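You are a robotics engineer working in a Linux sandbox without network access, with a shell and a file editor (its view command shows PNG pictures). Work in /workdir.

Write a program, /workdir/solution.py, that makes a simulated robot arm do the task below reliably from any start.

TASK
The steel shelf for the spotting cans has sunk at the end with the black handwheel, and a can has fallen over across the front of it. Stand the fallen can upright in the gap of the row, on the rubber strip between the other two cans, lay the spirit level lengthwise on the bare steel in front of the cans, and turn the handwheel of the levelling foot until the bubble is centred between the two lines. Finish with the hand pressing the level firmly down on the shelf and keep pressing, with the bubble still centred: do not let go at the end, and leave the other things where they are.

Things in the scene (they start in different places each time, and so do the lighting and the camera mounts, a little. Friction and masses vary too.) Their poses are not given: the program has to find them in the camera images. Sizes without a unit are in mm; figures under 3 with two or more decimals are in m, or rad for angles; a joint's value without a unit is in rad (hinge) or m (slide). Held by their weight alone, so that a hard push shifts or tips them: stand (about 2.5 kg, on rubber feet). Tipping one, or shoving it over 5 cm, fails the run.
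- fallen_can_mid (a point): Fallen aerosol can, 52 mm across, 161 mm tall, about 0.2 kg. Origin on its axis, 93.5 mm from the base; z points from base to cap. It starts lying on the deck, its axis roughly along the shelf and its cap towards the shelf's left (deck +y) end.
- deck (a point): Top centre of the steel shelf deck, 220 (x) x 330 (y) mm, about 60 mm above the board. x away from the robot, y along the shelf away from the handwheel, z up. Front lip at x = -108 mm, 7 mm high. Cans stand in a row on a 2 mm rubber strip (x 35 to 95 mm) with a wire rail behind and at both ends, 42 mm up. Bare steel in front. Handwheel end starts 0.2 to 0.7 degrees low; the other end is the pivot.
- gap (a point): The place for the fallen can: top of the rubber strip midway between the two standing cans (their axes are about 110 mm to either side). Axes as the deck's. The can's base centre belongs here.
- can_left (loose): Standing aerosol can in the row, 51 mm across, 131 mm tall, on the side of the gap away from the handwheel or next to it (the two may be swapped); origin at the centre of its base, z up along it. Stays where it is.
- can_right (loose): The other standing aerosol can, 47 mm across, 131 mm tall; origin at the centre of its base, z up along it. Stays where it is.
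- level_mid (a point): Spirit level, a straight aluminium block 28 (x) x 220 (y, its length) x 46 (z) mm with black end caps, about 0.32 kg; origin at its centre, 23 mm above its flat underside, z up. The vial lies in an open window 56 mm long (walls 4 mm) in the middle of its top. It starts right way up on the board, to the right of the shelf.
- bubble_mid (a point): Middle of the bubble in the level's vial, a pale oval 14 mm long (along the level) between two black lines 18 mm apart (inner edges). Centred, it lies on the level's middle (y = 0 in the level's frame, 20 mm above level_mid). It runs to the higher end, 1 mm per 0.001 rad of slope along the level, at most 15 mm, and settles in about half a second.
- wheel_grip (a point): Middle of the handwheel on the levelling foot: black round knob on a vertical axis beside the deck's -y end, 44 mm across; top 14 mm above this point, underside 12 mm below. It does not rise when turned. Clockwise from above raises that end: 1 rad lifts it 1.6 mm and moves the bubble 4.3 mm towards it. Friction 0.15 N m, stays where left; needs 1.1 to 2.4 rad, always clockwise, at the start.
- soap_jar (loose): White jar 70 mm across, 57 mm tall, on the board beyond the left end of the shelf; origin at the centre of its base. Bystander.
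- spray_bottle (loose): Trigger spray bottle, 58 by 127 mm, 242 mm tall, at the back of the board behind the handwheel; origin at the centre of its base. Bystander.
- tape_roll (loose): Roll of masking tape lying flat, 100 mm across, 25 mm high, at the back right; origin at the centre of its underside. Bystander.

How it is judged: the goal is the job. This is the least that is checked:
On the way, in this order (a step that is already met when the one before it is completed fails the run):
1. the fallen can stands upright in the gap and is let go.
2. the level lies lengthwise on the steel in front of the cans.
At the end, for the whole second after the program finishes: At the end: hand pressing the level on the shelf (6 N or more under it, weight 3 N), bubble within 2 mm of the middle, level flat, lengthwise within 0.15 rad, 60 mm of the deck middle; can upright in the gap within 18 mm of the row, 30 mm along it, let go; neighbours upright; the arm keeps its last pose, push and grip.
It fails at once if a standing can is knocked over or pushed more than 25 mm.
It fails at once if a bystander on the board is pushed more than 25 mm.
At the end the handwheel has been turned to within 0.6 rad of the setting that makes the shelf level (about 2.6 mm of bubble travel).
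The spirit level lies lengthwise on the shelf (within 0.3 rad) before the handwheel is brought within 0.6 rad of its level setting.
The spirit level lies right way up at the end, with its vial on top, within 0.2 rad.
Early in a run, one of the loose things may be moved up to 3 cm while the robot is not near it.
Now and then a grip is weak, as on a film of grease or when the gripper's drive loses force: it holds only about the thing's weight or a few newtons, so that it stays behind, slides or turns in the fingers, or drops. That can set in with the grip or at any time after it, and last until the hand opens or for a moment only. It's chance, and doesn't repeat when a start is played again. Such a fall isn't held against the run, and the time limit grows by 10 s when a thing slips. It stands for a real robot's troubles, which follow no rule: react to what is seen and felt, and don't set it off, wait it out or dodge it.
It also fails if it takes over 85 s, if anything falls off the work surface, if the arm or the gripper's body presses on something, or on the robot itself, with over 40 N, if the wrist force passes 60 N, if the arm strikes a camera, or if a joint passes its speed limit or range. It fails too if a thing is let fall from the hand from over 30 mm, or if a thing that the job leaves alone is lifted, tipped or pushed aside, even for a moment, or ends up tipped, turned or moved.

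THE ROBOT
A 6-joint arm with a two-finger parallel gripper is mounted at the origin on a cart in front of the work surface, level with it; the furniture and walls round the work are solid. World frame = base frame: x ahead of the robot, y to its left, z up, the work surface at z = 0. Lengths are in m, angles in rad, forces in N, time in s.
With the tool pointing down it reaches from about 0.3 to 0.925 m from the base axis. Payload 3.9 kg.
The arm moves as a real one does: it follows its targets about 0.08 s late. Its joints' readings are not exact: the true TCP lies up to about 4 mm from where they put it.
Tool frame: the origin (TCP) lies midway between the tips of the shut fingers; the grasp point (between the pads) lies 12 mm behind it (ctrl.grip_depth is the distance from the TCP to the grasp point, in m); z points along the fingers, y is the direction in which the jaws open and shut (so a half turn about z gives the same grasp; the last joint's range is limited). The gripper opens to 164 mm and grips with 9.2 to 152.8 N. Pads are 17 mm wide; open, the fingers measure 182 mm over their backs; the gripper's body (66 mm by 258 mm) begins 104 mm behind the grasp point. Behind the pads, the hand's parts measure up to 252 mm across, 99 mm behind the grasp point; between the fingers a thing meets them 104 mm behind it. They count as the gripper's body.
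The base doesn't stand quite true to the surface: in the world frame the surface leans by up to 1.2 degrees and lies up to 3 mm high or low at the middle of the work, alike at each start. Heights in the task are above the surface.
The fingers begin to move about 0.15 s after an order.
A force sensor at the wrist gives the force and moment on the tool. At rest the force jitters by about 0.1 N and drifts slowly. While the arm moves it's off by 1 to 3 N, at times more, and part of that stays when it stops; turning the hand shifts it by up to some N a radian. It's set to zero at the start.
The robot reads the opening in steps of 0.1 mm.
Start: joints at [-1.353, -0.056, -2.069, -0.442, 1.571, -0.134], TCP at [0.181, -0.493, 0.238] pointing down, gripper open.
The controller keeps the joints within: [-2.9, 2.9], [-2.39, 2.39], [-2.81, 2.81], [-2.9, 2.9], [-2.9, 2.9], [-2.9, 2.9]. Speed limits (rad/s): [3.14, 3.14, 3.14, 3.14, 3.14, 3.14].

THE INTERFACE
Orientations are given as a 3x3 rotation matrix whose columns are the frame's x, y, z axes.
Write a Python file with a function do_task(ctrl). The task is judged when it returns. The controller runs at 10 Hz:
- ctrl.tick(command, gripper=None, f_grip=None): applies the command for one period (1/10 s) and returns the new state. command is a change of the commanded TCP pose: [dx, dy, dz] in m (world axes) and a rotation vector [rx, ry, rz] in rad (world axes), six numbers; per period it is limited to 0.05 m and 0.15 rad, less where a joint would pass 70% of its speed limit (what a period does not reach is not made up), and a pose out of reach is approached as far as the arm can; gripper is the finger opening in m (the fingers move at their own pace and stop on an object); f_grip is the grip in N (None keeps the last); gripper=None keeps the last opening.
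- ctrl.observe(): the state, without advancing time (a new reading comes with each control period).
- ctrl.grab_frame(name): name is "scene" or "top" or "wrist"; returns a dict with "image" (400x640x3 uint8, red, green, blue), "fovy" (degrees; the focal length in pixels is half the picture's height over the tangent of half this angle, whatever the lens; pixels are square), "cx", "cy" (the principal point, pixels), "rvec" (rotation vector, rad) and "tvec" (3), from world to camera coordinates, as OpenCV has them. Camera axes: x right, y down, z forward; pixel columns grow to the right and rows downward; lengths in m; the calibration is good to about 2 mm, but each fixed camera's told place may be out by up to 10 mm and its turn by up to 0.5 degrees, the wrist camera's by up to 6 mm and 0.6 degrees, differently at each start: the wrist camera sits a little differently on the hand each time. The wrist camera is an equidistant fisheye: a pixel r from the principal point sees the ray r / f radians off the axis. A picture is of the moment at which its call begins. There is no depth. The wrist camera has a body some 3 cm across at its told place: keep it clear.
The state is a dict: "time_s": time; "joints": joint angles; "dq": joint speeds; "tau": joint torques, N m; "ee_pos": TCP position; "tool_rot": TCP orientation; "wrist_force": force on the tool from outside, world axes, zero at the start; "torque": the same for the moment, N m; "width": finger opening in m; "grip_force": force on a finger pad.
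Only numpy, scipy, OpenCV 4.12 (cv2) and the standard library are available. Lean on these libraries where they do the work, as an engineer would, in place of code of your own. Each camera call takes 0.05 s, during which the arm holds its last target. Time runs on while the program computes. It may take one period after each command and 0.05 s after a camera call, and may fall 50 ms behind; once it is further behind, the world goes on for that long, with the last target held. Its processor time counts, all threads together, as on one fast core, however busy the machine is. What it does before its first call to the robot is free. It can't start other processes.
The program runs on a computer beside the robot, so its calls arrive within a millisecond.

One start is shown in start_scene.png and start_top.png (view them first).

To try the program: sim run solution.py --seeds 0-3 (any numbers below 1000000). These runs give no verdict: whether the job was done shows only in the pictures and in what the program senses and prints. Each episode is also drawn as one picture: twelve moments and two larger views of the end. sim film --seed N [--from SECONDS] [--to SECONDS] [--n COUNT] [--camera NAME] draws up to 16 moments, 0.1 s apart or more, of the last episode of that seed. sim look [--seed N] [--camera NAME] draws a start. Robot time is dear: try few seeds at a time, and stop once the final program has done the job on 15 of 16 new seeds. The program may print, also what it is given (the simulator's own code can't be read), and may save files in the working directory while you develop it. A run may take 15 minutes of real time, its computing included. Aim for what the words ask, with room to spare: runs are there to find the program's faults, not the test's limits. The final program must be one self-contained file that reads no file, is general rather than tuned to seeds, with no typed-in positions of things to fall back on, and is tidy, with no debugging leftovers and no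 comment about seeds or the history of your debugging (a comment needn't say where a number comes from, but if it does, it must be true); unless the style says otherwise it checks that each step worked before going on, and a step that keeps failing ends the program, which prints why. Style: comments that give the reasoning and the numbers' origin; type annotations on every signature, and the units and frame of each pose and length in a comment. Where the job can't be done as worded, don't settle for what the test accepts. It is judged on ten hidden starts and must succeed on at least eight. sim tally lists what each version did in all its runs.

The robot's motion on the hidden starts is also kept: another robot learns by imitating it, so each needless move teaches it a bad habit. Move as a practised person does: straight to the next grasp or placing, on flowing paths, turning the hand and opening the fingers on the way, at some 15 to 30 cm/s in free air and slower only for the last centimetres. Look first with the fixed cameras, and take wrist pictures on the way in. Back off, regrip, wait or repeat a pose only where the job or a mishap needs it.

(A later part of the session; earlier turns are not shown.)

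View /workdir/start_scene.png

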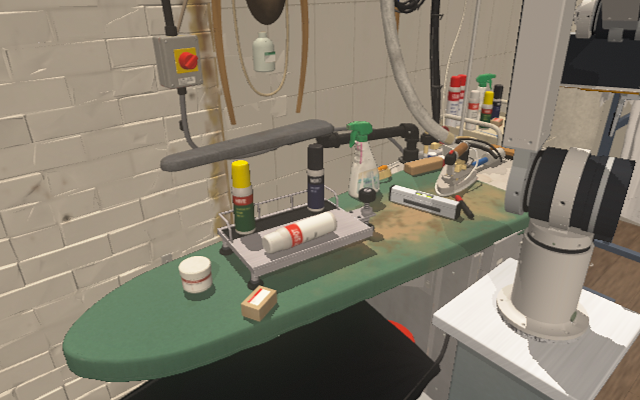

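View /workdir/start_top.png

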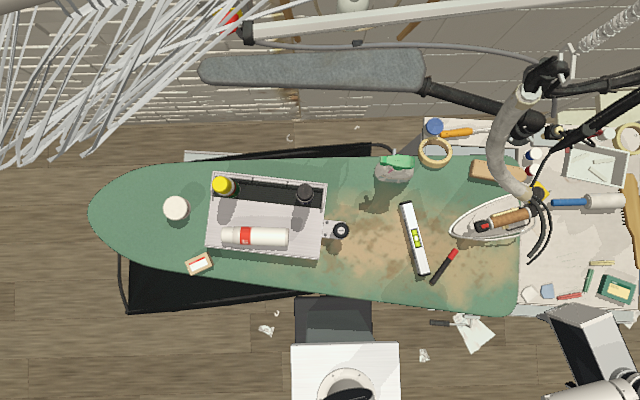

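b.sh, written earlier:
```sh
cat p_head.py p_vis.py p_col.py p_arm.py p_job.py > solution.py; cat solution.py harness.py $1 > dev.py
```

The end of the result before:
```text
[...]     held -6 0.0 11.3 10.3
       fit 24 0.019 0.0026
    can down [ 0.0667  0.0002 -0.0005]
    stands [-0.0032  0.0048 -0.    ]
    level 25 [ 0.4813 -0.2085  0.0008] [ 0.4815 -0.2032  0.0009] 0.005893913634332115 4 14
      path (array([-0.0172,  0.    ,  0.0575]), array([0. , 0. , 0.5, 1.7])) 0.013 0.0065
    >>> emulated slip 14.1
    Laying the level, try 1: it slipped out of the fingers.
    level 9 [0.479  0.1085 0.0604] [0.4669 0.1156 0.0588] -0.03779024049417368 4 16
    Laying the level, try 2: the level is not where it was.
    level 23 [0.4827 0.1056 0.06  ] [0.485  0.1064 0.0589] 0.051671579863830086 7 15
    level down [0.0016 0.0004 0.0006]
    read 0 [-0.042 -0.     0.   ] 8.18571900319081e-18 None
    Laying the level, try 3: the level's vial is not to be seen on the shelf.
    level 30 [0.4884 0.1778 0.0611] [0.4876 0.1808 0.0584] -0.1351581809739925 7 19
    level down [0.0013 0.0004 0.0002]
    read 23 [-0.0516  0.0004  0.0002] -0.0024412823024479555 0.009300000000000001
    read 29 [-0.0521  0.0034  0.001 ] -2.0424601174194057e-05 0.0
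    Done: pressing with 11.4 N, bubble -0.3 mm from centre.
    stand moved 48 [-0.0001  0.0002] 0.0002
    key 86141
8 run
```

```bash
cd /workdir && ls && wc -l p_*.py && cat p_head.py p_vis.py
```

```bash
cd /workdir && cat p_col.py p_arm.py
```

```bash
cd /workdir && cat p_job.py; cat hk.py b.sh harness.py
```

```text
b.sh
cal.py
cam.py
cap.py
data
dbg.py
dev.py
ed.py
ex.py
harness.py
hk.py
k.py
ld.py
lg.py
lib.py
m.py
o.py
o2.py
o3.py
p_arm.py
p_col.py
p_head.py
p_job.py
p_vis.py
pics
pv.py
solution.py
start_scene.png
start_top.png
t1.py
t2.py
t3.py
t4.py
t5.py
tr.py
tri.py
v.py
z.py
  150 p_arm.py
  180 p_col.py
  143 p_head.py
  552 p_job.py
  526 p_vis.py
 1551 total
"""Stand the fallen can in the row, level the shelf with the handwheel, and press the level down.

Units are metres, radians, newtons and seconds throughout, unless a comment says pixels.
A pose is a 4x4 matrix; it is in the world frame unless a comment names another. Frames:
  tool   origin at the TCP, z along the fingers, y along the jaws, the wrist camera on the +x side
  deck   origin at the top centre of the steel, x away from the robot, y away from the handwheel
  can    origin at the centre of the base, z towards the cap
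  level  origin at the centre of the underside, y along its length, z up

The hand's body is 258 mm wide and rides lower than the tops of the cans, so every grasp is
chosen by its clearance in a small collision model, and the hand is leant where that helps.
"""
from __future__ import annotations

import itertools
from dataclasses import dataclass, replace
from typing import Any, Callable, Sequence

import cv2
import numpy as np
from scipy.interpolate import BSpline
from scipy.ndimage import gaussian_filter1d
from scipy.optimize import least_squares
from scipy.spatial.distance import cdist
from scipy.spatial.transform import Rotation, Slerp

Array = np.ndarray
cv2.setNumThreads(1)  # processor time of all threads is charged, so more threads gain nothing

# Sizes given in the task.
DECK_HEIGHT, DECK_HALF_X, DECK_HALF_Y = 0.060, 0.110, 0.165
LIP_X, LIP_HEIGHT = -0.108, 0.007
STRIP_FRONT, STRIP_BACK, STRIP_HEIGHT, ROW_X, ROW_PITCH = 0.035, 0.095, 0.002, 0.065, 0.110
RAIL_HEIGHT = 0.042
CAN_RADIUS, CAN_MIDDLE = 0.026, 0.0935
LEVEL_HALF_WIDTH, LEVEL_HALF_LENGTH, LEVEL_HEIGHT, BUBBLE_HEIGHT = 0.014, 0.110, 0.046, 0.043
WHEEL_RADIUS, BUBBLE_PER_RAD = 0.022, 0.0043
BOTTLE_HEIGHT = 0.242
PAD_HALF_WIDTH, FINGER_THICKNESS = 0.0085, 0.009

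# Sizes measured in the pictures. The cans are taller with their caps than the task says.
CAN_LENGTH, NEIGHBOUR_LENGTH, CAP_RADIUS = 0.187, 0.177, 0.023
BAND_MIDDLE, BAND_HALF_WIDTH = 0.120, 0.0145  # the fallen can's red band, from its base
SKIRT_DEPTH = 0.019  # of the deck's turned-down sides
VIAL_RADIUS, LIQUID_HALF_LENGTH = 0.009, 0.0255
LEVEL_BRIGHT_END = 0.104  # from the middle of the level to where a black end cap begins
WHEEL_TOP = np.array([-0.021, -0.216, 0.056])  # deck frame: the wheel is part of the shelf
WHEEL_DISC_RADIUS = 0.0104  # the bright disc on the knob

EX, EY, EZ = np.eye(3)


class StepFailed(Exception):
    """A step could not be done; the message says why."""


class Slipped(StepFailed):
    """The thing in the hand has gone."""


class Blocked(StepFailed):
    """The hand or its load met something on the way."""


# ---------------------------------------------------------------------------- geometry

def turn(axis: Array, angle: float | Array) -> Array:
    """Rotation matrix (or a stack of them) about a unit axis."""
    return Rotation.from_rotvec(np.multiply.outer(angle, axis)).as_matrix()


def pose(position: Sequence[float] | Array = (0, 0, 0), rotation: Array = np.eye(3)) -> Array:
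    """Pose (or a stack of them) from a position and a rotation matrix in the same frame."""
    position = np.asarray(position, float)
    out = np.zeros(np.broadcast_shapes(position.shape[:-1], rotation.shape[:-2]) + (4, 4))
    out[..., :3, :3], out[..., :3, 3], out[..., 3, 3] = rotation, position, 1
    return out


def shifted(frame: Array, offset: Sequence[float] | Array) -> Array:
    """The pose moved by an offset in world axes."""
    return pose(frame[..., :3, 3] + offset, frame[..., :3, :3])


def nudged(frame: Array, change: Array) -> Array:
    """The pose changed by a shift and a rotation vector (six numbers) in its own axes."""
    return frame @ pose(change[:3], cv2.Rodrigues(change[3:6])[0])


def to_world(frame: Array, points: Sequence[float] | Array) -> Array:
    """Points given in the frame, expressed in the frame's parent."""
    return np.asarray(points) @ frame[:3, :3].T + frame[:3, 3]


def to_local(frame: Array, points: Array) -> Array:
    """Points given in the frame's parent, expressed in the frame."""
    return (points - frame[:3, 3]) @ frame[:3, :3]


def unit(vectors: Array) -> Array:
    """Vectors scaled to length one along the last axis."""
    return vectors / (np.linalg.norm(vectors, axis=-1, keepdims=True) + 1e-12)


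def heading(vector: Array) -> float:
    """Angle of a vector about the z axis."""
    return float(np.arctan2(vector[1], vector[0]))


def grid(*axes: Sequence[float] | Array) -> Array:
    """Every combination of the given values, one per row."""
    return np.stack(np.meshgrid(*axes, indexing="ij"), -1).reshape(-1, len(axes))


def pointing_down(yaw: float | Array) -> Array:
    """Tool rotation with the fingers down and the camera side (tool x) at the given heading."""
    return turn(EZ, yaw) @ np.diag([1.0, -1.0, -1.0])


def joint_angles(tools: Array) -> tuple[Array, Array]:
    """Joint angles for a stack of tool poses, and the (radius, height) of the fourth joint.

    The link lengths were fitted to the robot's own joint and TCP readings.
    """
    shoulder, upper, fore, side, link, hand = 0.2735, 0.423, 0.3556, 0.0702, 0.2226, 0.3053
    tool_x, tool_z = tools[:, :3, 0], tools[:, :3, 2]
    wrist = tools[:, :3, 3] - hand * tool_z
    reach = np.hypot(wrist[:, 0], wrist[:, 1])
    q1 = np.arctan2(wrist[:, 1], wrist[:, 0]) - np.arcsin(np.clip(side / reach, -1, 1))
    outward = np.c_[np.cos(q1), np.sin(q1), 0 * q1]
    sideways = np.cross(EZ, outward)
    axis5 = unit(np.cross(tool_z, sideways))
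    fourth = wrist - link * axis5
    radius, rise = (fourth * outward).sum(1), fourth[:, 2] - shoulder
    cosine = (radius**2 + rise**2 - upper**2 - fore**2) / (2 * upper * fore)
    q3 = -np.arccos(np.clip(cosine, -1, 1))
    q2 = np.arctan2(radius, rise) + np.arctan2(fore * np.sin(q3), upper + fore * np.cos(q3))
    q4 = np.arctan2((axis5 * outward).sum(1), axis5[:, 2]) - q2 + q3
    q5 = np.arccos(-(tool_z * sideways).sum(1))
    q6 = np.arctan2((tool_x * np.cross(tool_z, axis5)).sum(1), (tool_x * axis5).sum(1))
    return np.c_[q1, q2, q3, q4, q5, q6], np.c_[radius, fourth[:, 2]]


# ---------------------------------------------------------------------------- pictures

@dataclass
class View:
    """One picture and the camera that took it."""

    image: Array  # float32 red, green, blue
    camera: Array  # pose of the camera
    focal: float  # pixels
    centre: Array  # principal point, pixels
    fisheye: bool
    tool: Array | None = None  # the tool's pose and the finger opening, for what the hand hides
    width: float = 0.0

    @staticmethod
    def of(frame: dict[str, Any], fisheye: bool) -> View:
        """Wrap what the controller returns for a camera."""
        camera = np.linalg.inv(pose(frame["tvec"], cv2.Rodrigues(frame["rvec"])[0]))
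        focal = frame["image"].shape[0] / 2 / np.tan(np.radians(frame["fovy"]) / 2)
        return View(frame["image"].astype(np.float32), camera, focal,
                    np.array([frame["cx"], frame["cy"]]), fisheye)

    def project(self, points: Array) -> Array:
        """Pixels of world points."""
        local = to_local(self.camera, points)
        if self.fisheye:
            off_axis = np.hypot(local[..., 0], local[..., 1]) + 1e-9
            scale = np.arctan2(off_axis, local[..., 2]) / off_axis
        else:
            scale = 1 / local[..., 2]
        return self.centre + self.focal * local[..., :2] * scale[..., None]

    def at_pixels(self, pixels: Array) -> Array:
        """Colours at an (n, m, 2) array of pixels."""
        return cv2.remap(self.image, pixels.astype(np.float32), None, cv2.INTER_LINEAR,
                         borderMode=cv2.BORDER_REPLICATE)

    def colours(self, points: Array) -> Array:
        """Colours at an (n, m, 3) array of world points."""
        return self.at_pixels(self.project(points))

    def sees(self, points: Array) -> Array:
        """Which world points are inside the picture and not hidden by the hand."""
        pixels = self.project(points)
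        size = np.array(self.image.shape[1::-1])
        seen = ((pixels > 4) & (pixels < size - 5)).all(-1)
        if self.tool is None:
            return seen
        # Boxes in the tool frame: the body, then each finger and its carrier.
        half = self.width / 2
        boxes = [([-0.034, -0.13, -0.36], [0.034, 0.13, -0.127])]
        for side in (-1, 1):
            boxes += [([-0.011, side * (half - 0.002), -0.13], [0.011, side * (half + 0.018), 0.004]),
                      ([-0.031, side * (half + 0.01), -0.13], [0.031, side * 0.13, -0.11])]
        eye = to_local(self.tool, self.camera[:3, 3])
        inverse = 1 / (np.moveaxis(to_local(self.tool, points) - eye, -1, 0) + 1e-12)
        for corners in boxes:
            a, b = (((corner - eye) * inverse.T).T for corner in corners)
            enter, leave = np.minimum(a, b).max(0), np.maximum(a, b).min(0)
            seen &= (enter > np.minimum(leave, 1)) | (leave < 0)
        return seen


def patch(frame: Array, half_x: float, half_y: float, step: float) -> Array:
    """World points of a regular patch on the frame's xy plane; rows run along x."""
    xs, ys = (step * np.arange(-round(h / step), round(h / step) + 1) for h in (half_x, half_y))
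    return to_world(frame, grid(xs, ys, [0.0]).reshape(len(xs), len(ys), 3))


def board_patch(height: float, step: float) -> Array:
    """World points that cover the part of the board within reach, at the given height."""
    return patch(pose([0.53, 0.08, height]), 0.24, 0.48, step)


# Colour measures. The hand's shadow halves the brightness of whatever is under it, so most
# are ratios or differences between channels.

def brightness(rgb: Array) -> Array:
    """Mean of the three channels."""
    return (rgb[..., 0] + rgb[..., 1] + rgb[..., 2]) / 3


def log_brightness(rgb: Array) -> Array:
    """Brightness on a scale on which a shadow leaves steps the same size."""
    return np.log(brightness(rgb) + 25)


def metal(rgb: Array) -> Array:
    """High on grey and white; near zero on black and on the board's green and tan."""
    return rgb[..., 2] - 0.75 * rgb[..., 1]


def redness(rgb: Array) -> Array:
    """About 0.5 on the can's band, under 0.15 on the board's scorch marks."""
    return (rgb[..., 0] - np.maximum(rgb[..., 1], rgb[..., 2])) / (rgb[..., 0] + 20)


def yellowness(rgb: Array) -> Array:
    """Over 0.4 on the yellow cap and the vial's liquid, under 0.25 on the board."""
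    return (np.minimum(rgb[..., 0], rgb[..., 1]) - rgb[..., 2]) / (rgb[..., 1] + 20)


def greenness(rgb: Array) -> Array:
    """Over 0.25 on the spray bottle's head, under 0.2 on the board."""
    return (rgb[..., 1] - np.maximum(rgb[..., 0], rgb[..., 2])) / (rgb[..., 1] + 20)


def warmth(rgb: Array) -> Array:
    """The white can is about 0.01 warmer than the steel, in light and in shadow."""
    return (rgb[..., 0] - rgb[..., 2]) / (3 * brightness(rgb) + 10)


def blobs(mask: Array, points: Array) -> list[Array]:
    """The world points of each connected region of a mask over a patch, largest first."""
    count, labels, stats, _ = cv2.connectedComponentsWithStats(mask.astype(np.uint8))
    order = 1 + np.argsort(-stats[1:count, cv2.CC_STAT_AREA])
    return [points[labels == label] for label in order[:8]]


# ---------------------------------------------------------------------------- edge fitting

@dataclass
class Edges:
    """Points on a model's edges (model frame) and where one picture shows them (pixels)."""

    view: View
    points: Array
    pixels: Array
    normals: Array

    def misfit(self, frame: Array) -> Array:
        """Distance across each edge, in pixels, with the model at the given pose."""
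        predicted = self.view.project(to_world(frame, self.points))
        return ((predicted - self.pixels) * self.normals).sum(1)


def line(start: Sequence[float], end: Sequence[float], count: int, rising: Array) -> Array:
    """A straight edge as rows of: point, direction along it, direction in which a measure rises."""
    along = np.subtract(end, start)
    return np.c_[np.linspace(start, end, count), np.tile(np.r_[unit(along), rising], (count, 1))]


def find_edges(view: View, frame: Array, model: Array, measure: Callable[[Array], Array],
               reach: float, least: float) -> Edges:
    """Search `reach` pixels across each model edge for a rise of at least `least` per pixel."""
    points = to_world(frame, model[:, :3])
    pixels = view.project(points)
    along, rising = (view.project(points + 1e-4 * model[:, k:k + 3] @ frame[:3, :3].T) - pixels
                     for k in (3, 6))
    normals = unit(along[:, ::-1] * [1, -1])
    normals *= np.sign((normals * rising).sum(1))[:, None]
    steps = np.arange(-reach, reach + 0.1, 0.5)
    profiles = measure(view.at_pixels(pixels[:, None] + steps[:, None] * normals[:, None]))
    slopes = 2 * gaussian_filter1d(profiles, 1.5, axis=1, order=1, mode="nearest")
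    peak = slopes[:, 1:-1].argmax(1) + 1
    before, top, after = (slopes[np.arange(len(peak)), peak + k] for k in (-1, 0, 1))
    between = np.clip((before - after) / (2 * (before - 2 * top + after) - 1e-9), -1, 1)
    found = pixels + (steps[peak] + 0.5 * between)[:, None] * normals
    keep = (top > least) & view.sees(points)
    return Edges(view, model[keep, :3], found[keep], normals[keep])


def fit_pose(prior: Array, spread: Sequence[float], measure: Callable[[Array, float], list[Edges]],
             reaches: Sequence[float]) -> tuple[Array, int]:
    """Fit a model's pose to its edges; also returns how many lie within a pixel of the fit.

    `spread` is the doubt in the prior's shift and rotation (model axes); zero holds that part.
    `measure` finds the edges for a pose and a reach, once for each of the shrinking reaches.
    """
    basis = np.diag(spread)[:, np.flatnonzero(spread)]
    change, edges = np.zeros(basis.shape[1]), []

    def misfits(trial: Array) -> Array:
        frame = nudged(prior, basis @ trial)
        return np.concatenate([e.misfit(frame) for e in edges])

    def costs(trial: Array, scale: float) -> Array:
        # A Cauchy loss for the edges alone: false edges must lose their pull, the prior must not.
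        error = misfits(trial)
        return np.r_[np.sign(error) * scale * np.sqrt(np.log1p((error / scale)**2)), trial]

    for reach in reaches:
        edges = measure(nudged(prior, basis @ change), reach)
        change = least_squares(costs, change, args=(reach / 3,), max_nfev=7).x
    return nudged(prior, basis @ change), int((abs(misfits(change)) < 1).sum())


# ---------------------------------------------------------------------------- finding things
< truncated lines 376-445 >
...n np.arange(-0.32, 0.33, 0.04):
        x, y, _ = np.moveaxis(cells @ turn(EZ, yaw), -1, 0)
        inside = abs(y) < DECK_HALF_Y
        template = (inside & (x > -DECK_HALF_X) & (x < STRIP_FRONT)).astype(np.float32)
        template -= inside & (x > STRIP_FRONT) & (x < STRIP_BACK)
        _, score, _, (column, row) = cv2.minMaxLoc(
            cv2.matchTemplate(picture, template, cv2.TM_CCOEFF_NORMED))
        matches.append((score, yaw, row + cells.shape[0] // 2, column + cells.shape[1] // 2))
    score, yaw, row, column = max(matches)
    if score < 0.5:
        raise StepFailed("the shelf is not in the top camera's picture")
    rough = pose(points[row, column], turn(EZ, yaw))
    return fit_deck([top], rough, [0.01, 0.01, 0, 0, 0, 0.05], (4, 2))[0]


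def lying_can(band: Array, direction: Array) -> Array:
    """Pose of a lying can from its band's centre and its axis; the can's x axis points up."""
    up = unit(EZ - direction[2] * direction)
    return pose(band - BAND_MIDDLE * direction, np.c_[up, np.cross(direction, up), direction])


def find_lying_can(top: View, height: float) -> Array | None:
    """Pose of the can if it lies anywhere with its axis at about the given height."""
    step = 0.002
    points = board_patch(height, step)
    angles = np.arange(-np.pi, np.pi, 0.03)
    along = np.r_[np.linspace(-0.112, -0.022, 10), np.linspace(0.022, 0.058, 4)]
    flanks = [turn(EZ, angles) @ grid(along, [-r, r], [0.0]).T for r in (0.019, 0.031)]
    best, least = None, 0.6
    for blob in blobs(redness(top.colours(points)) > 0.3, points):
        # The band covers 52 x 29 mm; the other red things are far smaller or have no white body.
        if not 0.0009 < len(blob) * step**2 < 0.0022:
            continue
        band = blob.mean(0)
        inner, outer = (top.colours(band + flank.transpose(0, 2, 1)) for flank in flanks)
        white = (metal(inner) > 20) & (brightness(inner) > 100)
        contrast = np.where(metal(outer) > 20, (warmth(inner) - warmth(outer)) / 0.008, 1)
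        scores = (white * (0.3 + 0.7 * np.clip(contrast, -1, 1))).mean(1)
        scores = gaussian_filter1d(scores, 1.5, mode="wrap")
        if scores.max() > least:
            best, least = lying_can(band, turn(EZ, angles[scores.argmax()]) @ EX), scores.max()
    return best


def fit_can(views: list[View], prior: Array, spread: Sequence[float],
            reaches: Sequence[float]) -> tuple[Array, int]:
    """Fit the white can's pose to the outline and rims of its red band and to its flanks."""
    def measure(frame: Array, reach: float) -> list[Edges]:
        found = []
        for view in views:
            eye = to_local(frame, view.camera[:3, 3])
            facing, graze = heading(eye), np.arccos(min(CAN_RADIUS / np.hypot(*eye[:2]), 1))
            band, flanks = [], []
            for side in (-1, 1):
                out = turn(EZ, facing + side * graze) @ EX
                edge = CAN_RADIUS * out
                band.append(line(edge + (BAND_MIDDLE - 0.01) * EZ, edge + (BAND_MIDDLE + 0.01) * EZ,
                                 6, -out))
                flanks.append(line(edge + 0.012 * EZ, edge + 0.095 * EZ, 10, -out))
                radial = turn(EZ, facing + np.linspace(-0.9, 0.9, 9)) @ EX
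                band.append(np.c_[CAN_RADIUS * radial + (BAND_MIDDLE + side * BAND_HALF_WIDTH) * EZ,
                                  np.cross(EZ, radial), np.tile(-side * EZ, (9, 1))])
            found.append(find_edges(view, frame, np.vstack(band), redness, reach, 0.05))
            if reach < 8:  # the faint flanks are only trusted once the band has put them near
                found += [find_edges(view, frame, np.vstack(flanks), warmth, reach, 0.0015),
                          find_edges(view, frame, np.vstack(flanks), metal, reach, 6)]
        return found

    return fit_pose(prior, spread, measure, reaches)


def can_evidence(views: list[View], cans: Array) -> Array:
    """For each of a stack of can poses, how well the pictures show a red band on white there.

    A plain view scores about 10, a hidden can 0, and a wrong pose less than that.
    """
    heights = np.array([-0.075, -0.045, -0.022, -0.009, 0, 0.009, 0.022]) + BAND_MIDDLE
    in_band = np.repeat(abs(heights - BAND_MIDDLE) < BAND_HALF_WIDTH, 3)
    axes, scores = cans[:, :3, 2], np.zeros(len(cans))
    for view in views:
        sight = unit(view.camera[:3, 3] - cans[:, :3, 3] - BAND_MIDDLE * axes)
        across = np.cross(axes, sight)
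        side_on = np.linalg.norm(across, axis=1) > 0.3  # end on, the can hides its own side
        across = unit(across)
        facing = np.cross(across, axes)
        ring = np.stack([0.6 * facing - 0.8 * across, facing, 0.6 * facing + 0.8 * across], 1)
        points = (cans[:, None, None, :3, 3] + heights[:, None, None] * axes[:, None, None]
                  + CAN_RADIUS * ring[:, None]).reshape(len(cans), -1, 3)
        rgb = view.colours(points)
        white = (rgb.min(-1) > 0.75 * rgb.max(-1)) & (brightness(rgb) > 70)
        votes = np.where(in_band, np.where(redness(rgb) > 0.25, 1, -0.7), np.where(white, 0.3, -1))
        scores += (votes * view.sees(points)).sum(1) * side_on
    return scores


def find_standing_can(views: list[View], deck: Array, near: Array, within: float) -> Array | None:
    """Pose of the white can if it stands upright within a distance of a point (deck frame)."""
    places = patch(deck @ pose(near), within, within, 0.005).reshape(-1, 3)
    cans = pose(places, deck[:3, :3])
    scores = can_evidence(views, cans) - 20 * np.linalg.norm(to_local(deck, places) - near, axis=1)
    if scores.max() < 5 * len(views):
        return None
    return fit_can(views, cans[scores.argmax()], [0.004, 0.004, 0, 0, 0, 0], (4, 2))[0]


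def find_held_can(views: list[View], hold: Array) -> Array:
    """The tool's pose in the can's frame: `hold`, unless the can has turned or slid in the pads."""
    tool = views[0].tool
    expected, pivot = tool @ np.linalg.inv(hold), tool @ pose(-0.008 * EZ)
    angles, slides = grid(np.radians(np.arange(-102, 103, 6)), np.arange(-4, 5) * 0.009).T
    cans = (pivot @ pose(rotation=turn(EY, angles)) @ np.linalg.inv(pivot) @ expected
            @ pose(np.outer(slides, EZ)))
    scores = can_evidence(views, cans)
    best = (scores - 2 * abs(angles) - 50 * abs(slides)).argmax()
    print('held', round(np.degrees(angles[best])), slides[best], round(scores[best],1), round(scores[len(cans)//2],1))
    if scores[best] < 4:  # the band is hidden, as it is from the wrist in a grasp near the cap
        return hold
    # The expected pose is tried first, since one view can mistake a turn for a slide.
    for start in (expected, cans[best]):
        axis, swivel = start[:3, 2], tool[:3, 1]
        can, matches = fit_can(views, pose(start[:3, 3], np.c_[np.cross(swivel, axis), swivel, axis]),
                               [0.01, 0.001, 0.008, 0, 0.08, 0], (8, 3))
        change = np.linalg.inv(expected) @ can
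        moved = np.linalg.norm(to_world(change, BAND_MIDDLE * EZ) - BAND_MIDDLE * EZ)
        print('   fit', matches, round(np.arccos(min(change[2,2],1)),3), round(moved,4))
        # A can rights itself from a tilt of up to 0.28 rad, so half of that can be ignored.
        if matches >= 18 and change[2, 2] > np.cos(0.13) and moved < 0.012:
            return hold
    return np.linalg.inv(can) @ tool if matches >= 14 else hold


def find_neighbour(views: list[View], deck: Array, side: int) -> Array | None:
    """Base centre (deck frame) of the standing can on one side of the gap.

    The search is for the outline of a yellow or black cap, and the bright rim round the base.
    """
    around = turn(EZ, np.linspace(0, 2 * np.pi, 16, endpoint=False)) @ EX

    def scores(places: Array) -> Array:
        total, weight = np.zeros(len(places)), np.full(len(places), 6.0)
        for view in views:
            sight = unit(places.mean(0) + NEIGHBOUR_LENGTH * EZ - to_local(deck, view.camera[:3, 3]))
            far = around @ unit(sight * [1, 1, 0]) > -0.1
            flank = unit(np.cross(EZ, sight))
            radial = np.vstack([around[far], [-flank] * 3, [flank] * 3])
            heights = np.r_[np.full(far.sum(), NEIGHBOUR_LENGTH - 0.002), [0.137, 0.15, 0.163] * 2]
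            outline = places[:, None] + (CAP_RADIUS - 0.001) * radial + heights[:, None] * EZ
            across = unit(radial - np.outer(radial @ sight, sight))
            inner, outer = (view.colours(to_world(deck, outline + k * across))
                            for k in (-0.003, 0.003))
            cap = (yellowness(inner) > 0.35) | ((brightness(inner) < 105) & (greenness(inner) < 0.1))
            contrast = np.minimum(np.linalg.norm(inner - outer, axis=-1) / 100, 1)
            inside, rim, outside = (
                brightness(view.colours(to_world(deck, places[:, None] + r * around[~far] + z * EZ)))
                for r, z in ((0.0245, 0.014), (0.0245, 0.004), (0.028, 0.002)))
            ridge = np.clip((rim - np.maximum(inside, outside)) / 25, 0, 1)
            base = places[:, None] + 0.0245 * around[~far]
            seen = view.sees(to_world(deck, np.concatenate([outline, base], 1)))
            total += (np.c_[cap * contrast, ridge] * seen).sum(1)
            weight += seen.sum(1)
        return total / weight

    best = np.array([ROW_X, side * ROW_PITCH, 0])
    for half_x, half_y, step in ((0.032, 0.04, 0.004), (0.004, 0.004, 0.001)):
        places = patch(pose(best), half_x, half_y, step).reshape(-1, 3)
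        values = scores(places)
        best = places[values.argmax()]
    print('nb', best, values.max())
    return best if values.max() > 0.35 else None


def fit_level(view: View, prior: Array, spread: Sequence[float],
              reaches: Sequence[float]) -> tuple[Array, int]:
    """Fit the level's pose to its vial and its black end caps; its sides do not show on steel."""
    def measure(frame: Array, reach: float) -> list[Edges]:
        eye = to_local(frame, view.camera[:3, 3])
        vial, caps, sides = [], [], []
        for side in (-1, 1):
            x, y, z = side * VIAL_RADIUS, side * LIQUID_HALF_LENGTH, BUBBLE_HEIGHT
            vial += [line([x, -0.02, z - 0.003], [x, 0.02, z - 0.003], 6, -side * EX),
                     line([-0.003, y, z], [0.003, y, z], 3, -side * EY)]
            y, z = side * LEVEL_BRIGHT_END, LEVEL_HEIGHT
            caps.append(line([-0.009, y, z], [0.009, y, z], 5, -side * EY))
            # A side that is in view meets the ground at its foot instead of at its top.
            x, z = side * LEVEL_HALF_WIDTH, 0.0 if side * eye[0] > LEVEL_HALF_WIDTH else LEVEL_HEIGHT
            sides.append(line([x, -0.095, z], [x, 0.095, z], 10, -side * EX))
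            caps += [line([x, y - 0.001, z], [x, y + 0.001, z], 2, side * EX) for y in (-0.107, 0.107)]
        found = [find_edges(view, frame, np.vstack(vial), yellowness, reach, 0.04),
                 find_edges(view, frame, np.vstack(caps), log_brightness, reach, 0.15)]
        if frame[2, 3] < DECK_HEIGHT / 2:
            found.append(find_edges(view, frame, np.vstack(sides), metal, reach, 4))
        return found

    return fit_pose(prior, spread, measure, reaches)


def find_level(top: View, base_height: float) -> Array | None:
    """Pose of the level if it stands, vial up, anywhere on a surface of the given height."""
    step = 0.002
    points = board_patch(base_height + LEVEL_HEIGHT, step)
    rgb = top.colours(points)
    liquid = ((yellowness(rgb) > 0.3) & (rgb[..., 1] > 1.04 * rgb[..., 0])).astype(np.uint8)
    liquid = cv2.morphologyEx(liquid, cv2.MORPH_CLOSE, np.ones((7, 7), np.uint8))
    angles = np.arange(-np.pi / 2, np.pi / 2, 0.02)
    along = np.r_[np.linspace(-0.098, -0.035, 8), np.linspace(0.035, 0.098, 8)]
    body = (turn(EZ, angles) @ grid(along, [-0.009, 0, 0.009], [0.0]).T).transpose(0, 2, 1)
    for blob in blobs(liquid, points):
        spreads, axes = np.linalg.eigh(np.cov(blob[:, :2].T, ddof=0))
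        # The vial is about 50 x 18 mm, and has bright metal beyond both its ends.
        if not (0.0005 < len(blob) * step**2 < 0.0014 and spreads[1] > 3 * spreads[0]):
            continue
        scores = (metal(top.colours(blob.mean(0) + body)) > 22).mean(1)
        scores *= abs(np.cos(angles - heading(axes[:, 1]))) > 0.95
        scores = gaussian_filter1d(scores, 2, mode="wrap")
        if scores.max() > 0.7:
            return pose(blob.mean(0) - LEVEL_HEIGHT * EZ,
                        turn(EZ, angles[scores.argmax()] + np.pi / 2))
    return None


def fit_wheel(view: View, prior: Array) -> tuple[Array, int]:
    """Fit the handwheel's top sideways; one picture cannot tell its height."""
    def measure(frame: Array, reach: float) -> list[Edges]:
        return [find_edges(view, frame, wheel_edges(np.zeros(3)), brightness, reach, 12)]

    return fit_pose(prior, [0.005, 0.005, 0, 0, 0, 0], measure, (9, 4, 2))


def read_bubble(view: View, level: Array) -> float | None:
    """The bubble's place along the level's y axis, or None if the vial is not plainly seen.

    The two lines lie evenly between the ends of the liquid. The ends are the better reference:
    the bubble hides one line whenever it is off centre.
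    """
    step = 0.0002
    points = patch(level @ pose(BUBBLE_HEIGHT * EZ), 0.014, 0.04, step)
    yellow = yellowness(view.colours(points))
    rows = np.nonzero(yellow > 0.25)[0]
    if len(rows) * step**2 < 0.0003:
        return None
    middle = round(rows.mean())
    profile = yellow[max(middle - 8, 0):middle + 9].mean(0)
    liquid = np.flatnonzero(profile > (np.percentile(profile, 85) + 0.08) / 2)
    if len(liquid) < 2 or not view.sees(points[middle, liquid[[0, -1]]]).all():
        return None
    widest = np.diff(liquid).argmax()
    before, after = liquid[widest:widest + 2]
    print('bubble', (before + after - liquid[0] - liquid[-1]) / 2 * step, (liquid[-1] - liquid[0]) * step, (after - before) * step)
    # Both the liquid and the bubble (14 mm) must have their true lengths.
    if (abs((liquid[-1] - liquid[0]) * step - 2 * LIQUID_HALF_LENGTH) > 0.004
            or abs((after - before) * step - 0.014) > 0.003):
        return None
    return float(before + after - liquid[0] - liquid[-1]) / 2 * step


def find_bottle(top: View) -> Array | None:
    """Pose of the spray bottle, from its green head: origin on the board, x along the head."""
    step = 0.003
    points = board_patch(BOTTLE_HEIGHT - 0.01, step)
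    rgb = top.colours(points)
    excess = rgb[..., 1] - np.maximum(rgb[..., 0], rgb[..., 2])
    mask = (excess > 1.35 * np.median(excess[excess > 18])).astype(np.uint8)  # against the board
    for blob in blobs(cv2.morphologyEx(mask, cv2.MORPH_OPEN, np.ones((3, 3), np.uint8)), points):
        if 0.0015 < len(blob) * step**2 < 0.004:  # the head is 85 x 32 mm
            axes = np.linalg.eigh(np.cov(blob[:, :2].T))[1]
            return pose(blob.mean(0) * [1, 1, 0], turn(EZ, heading(axes[:, 1])))
    return None
```

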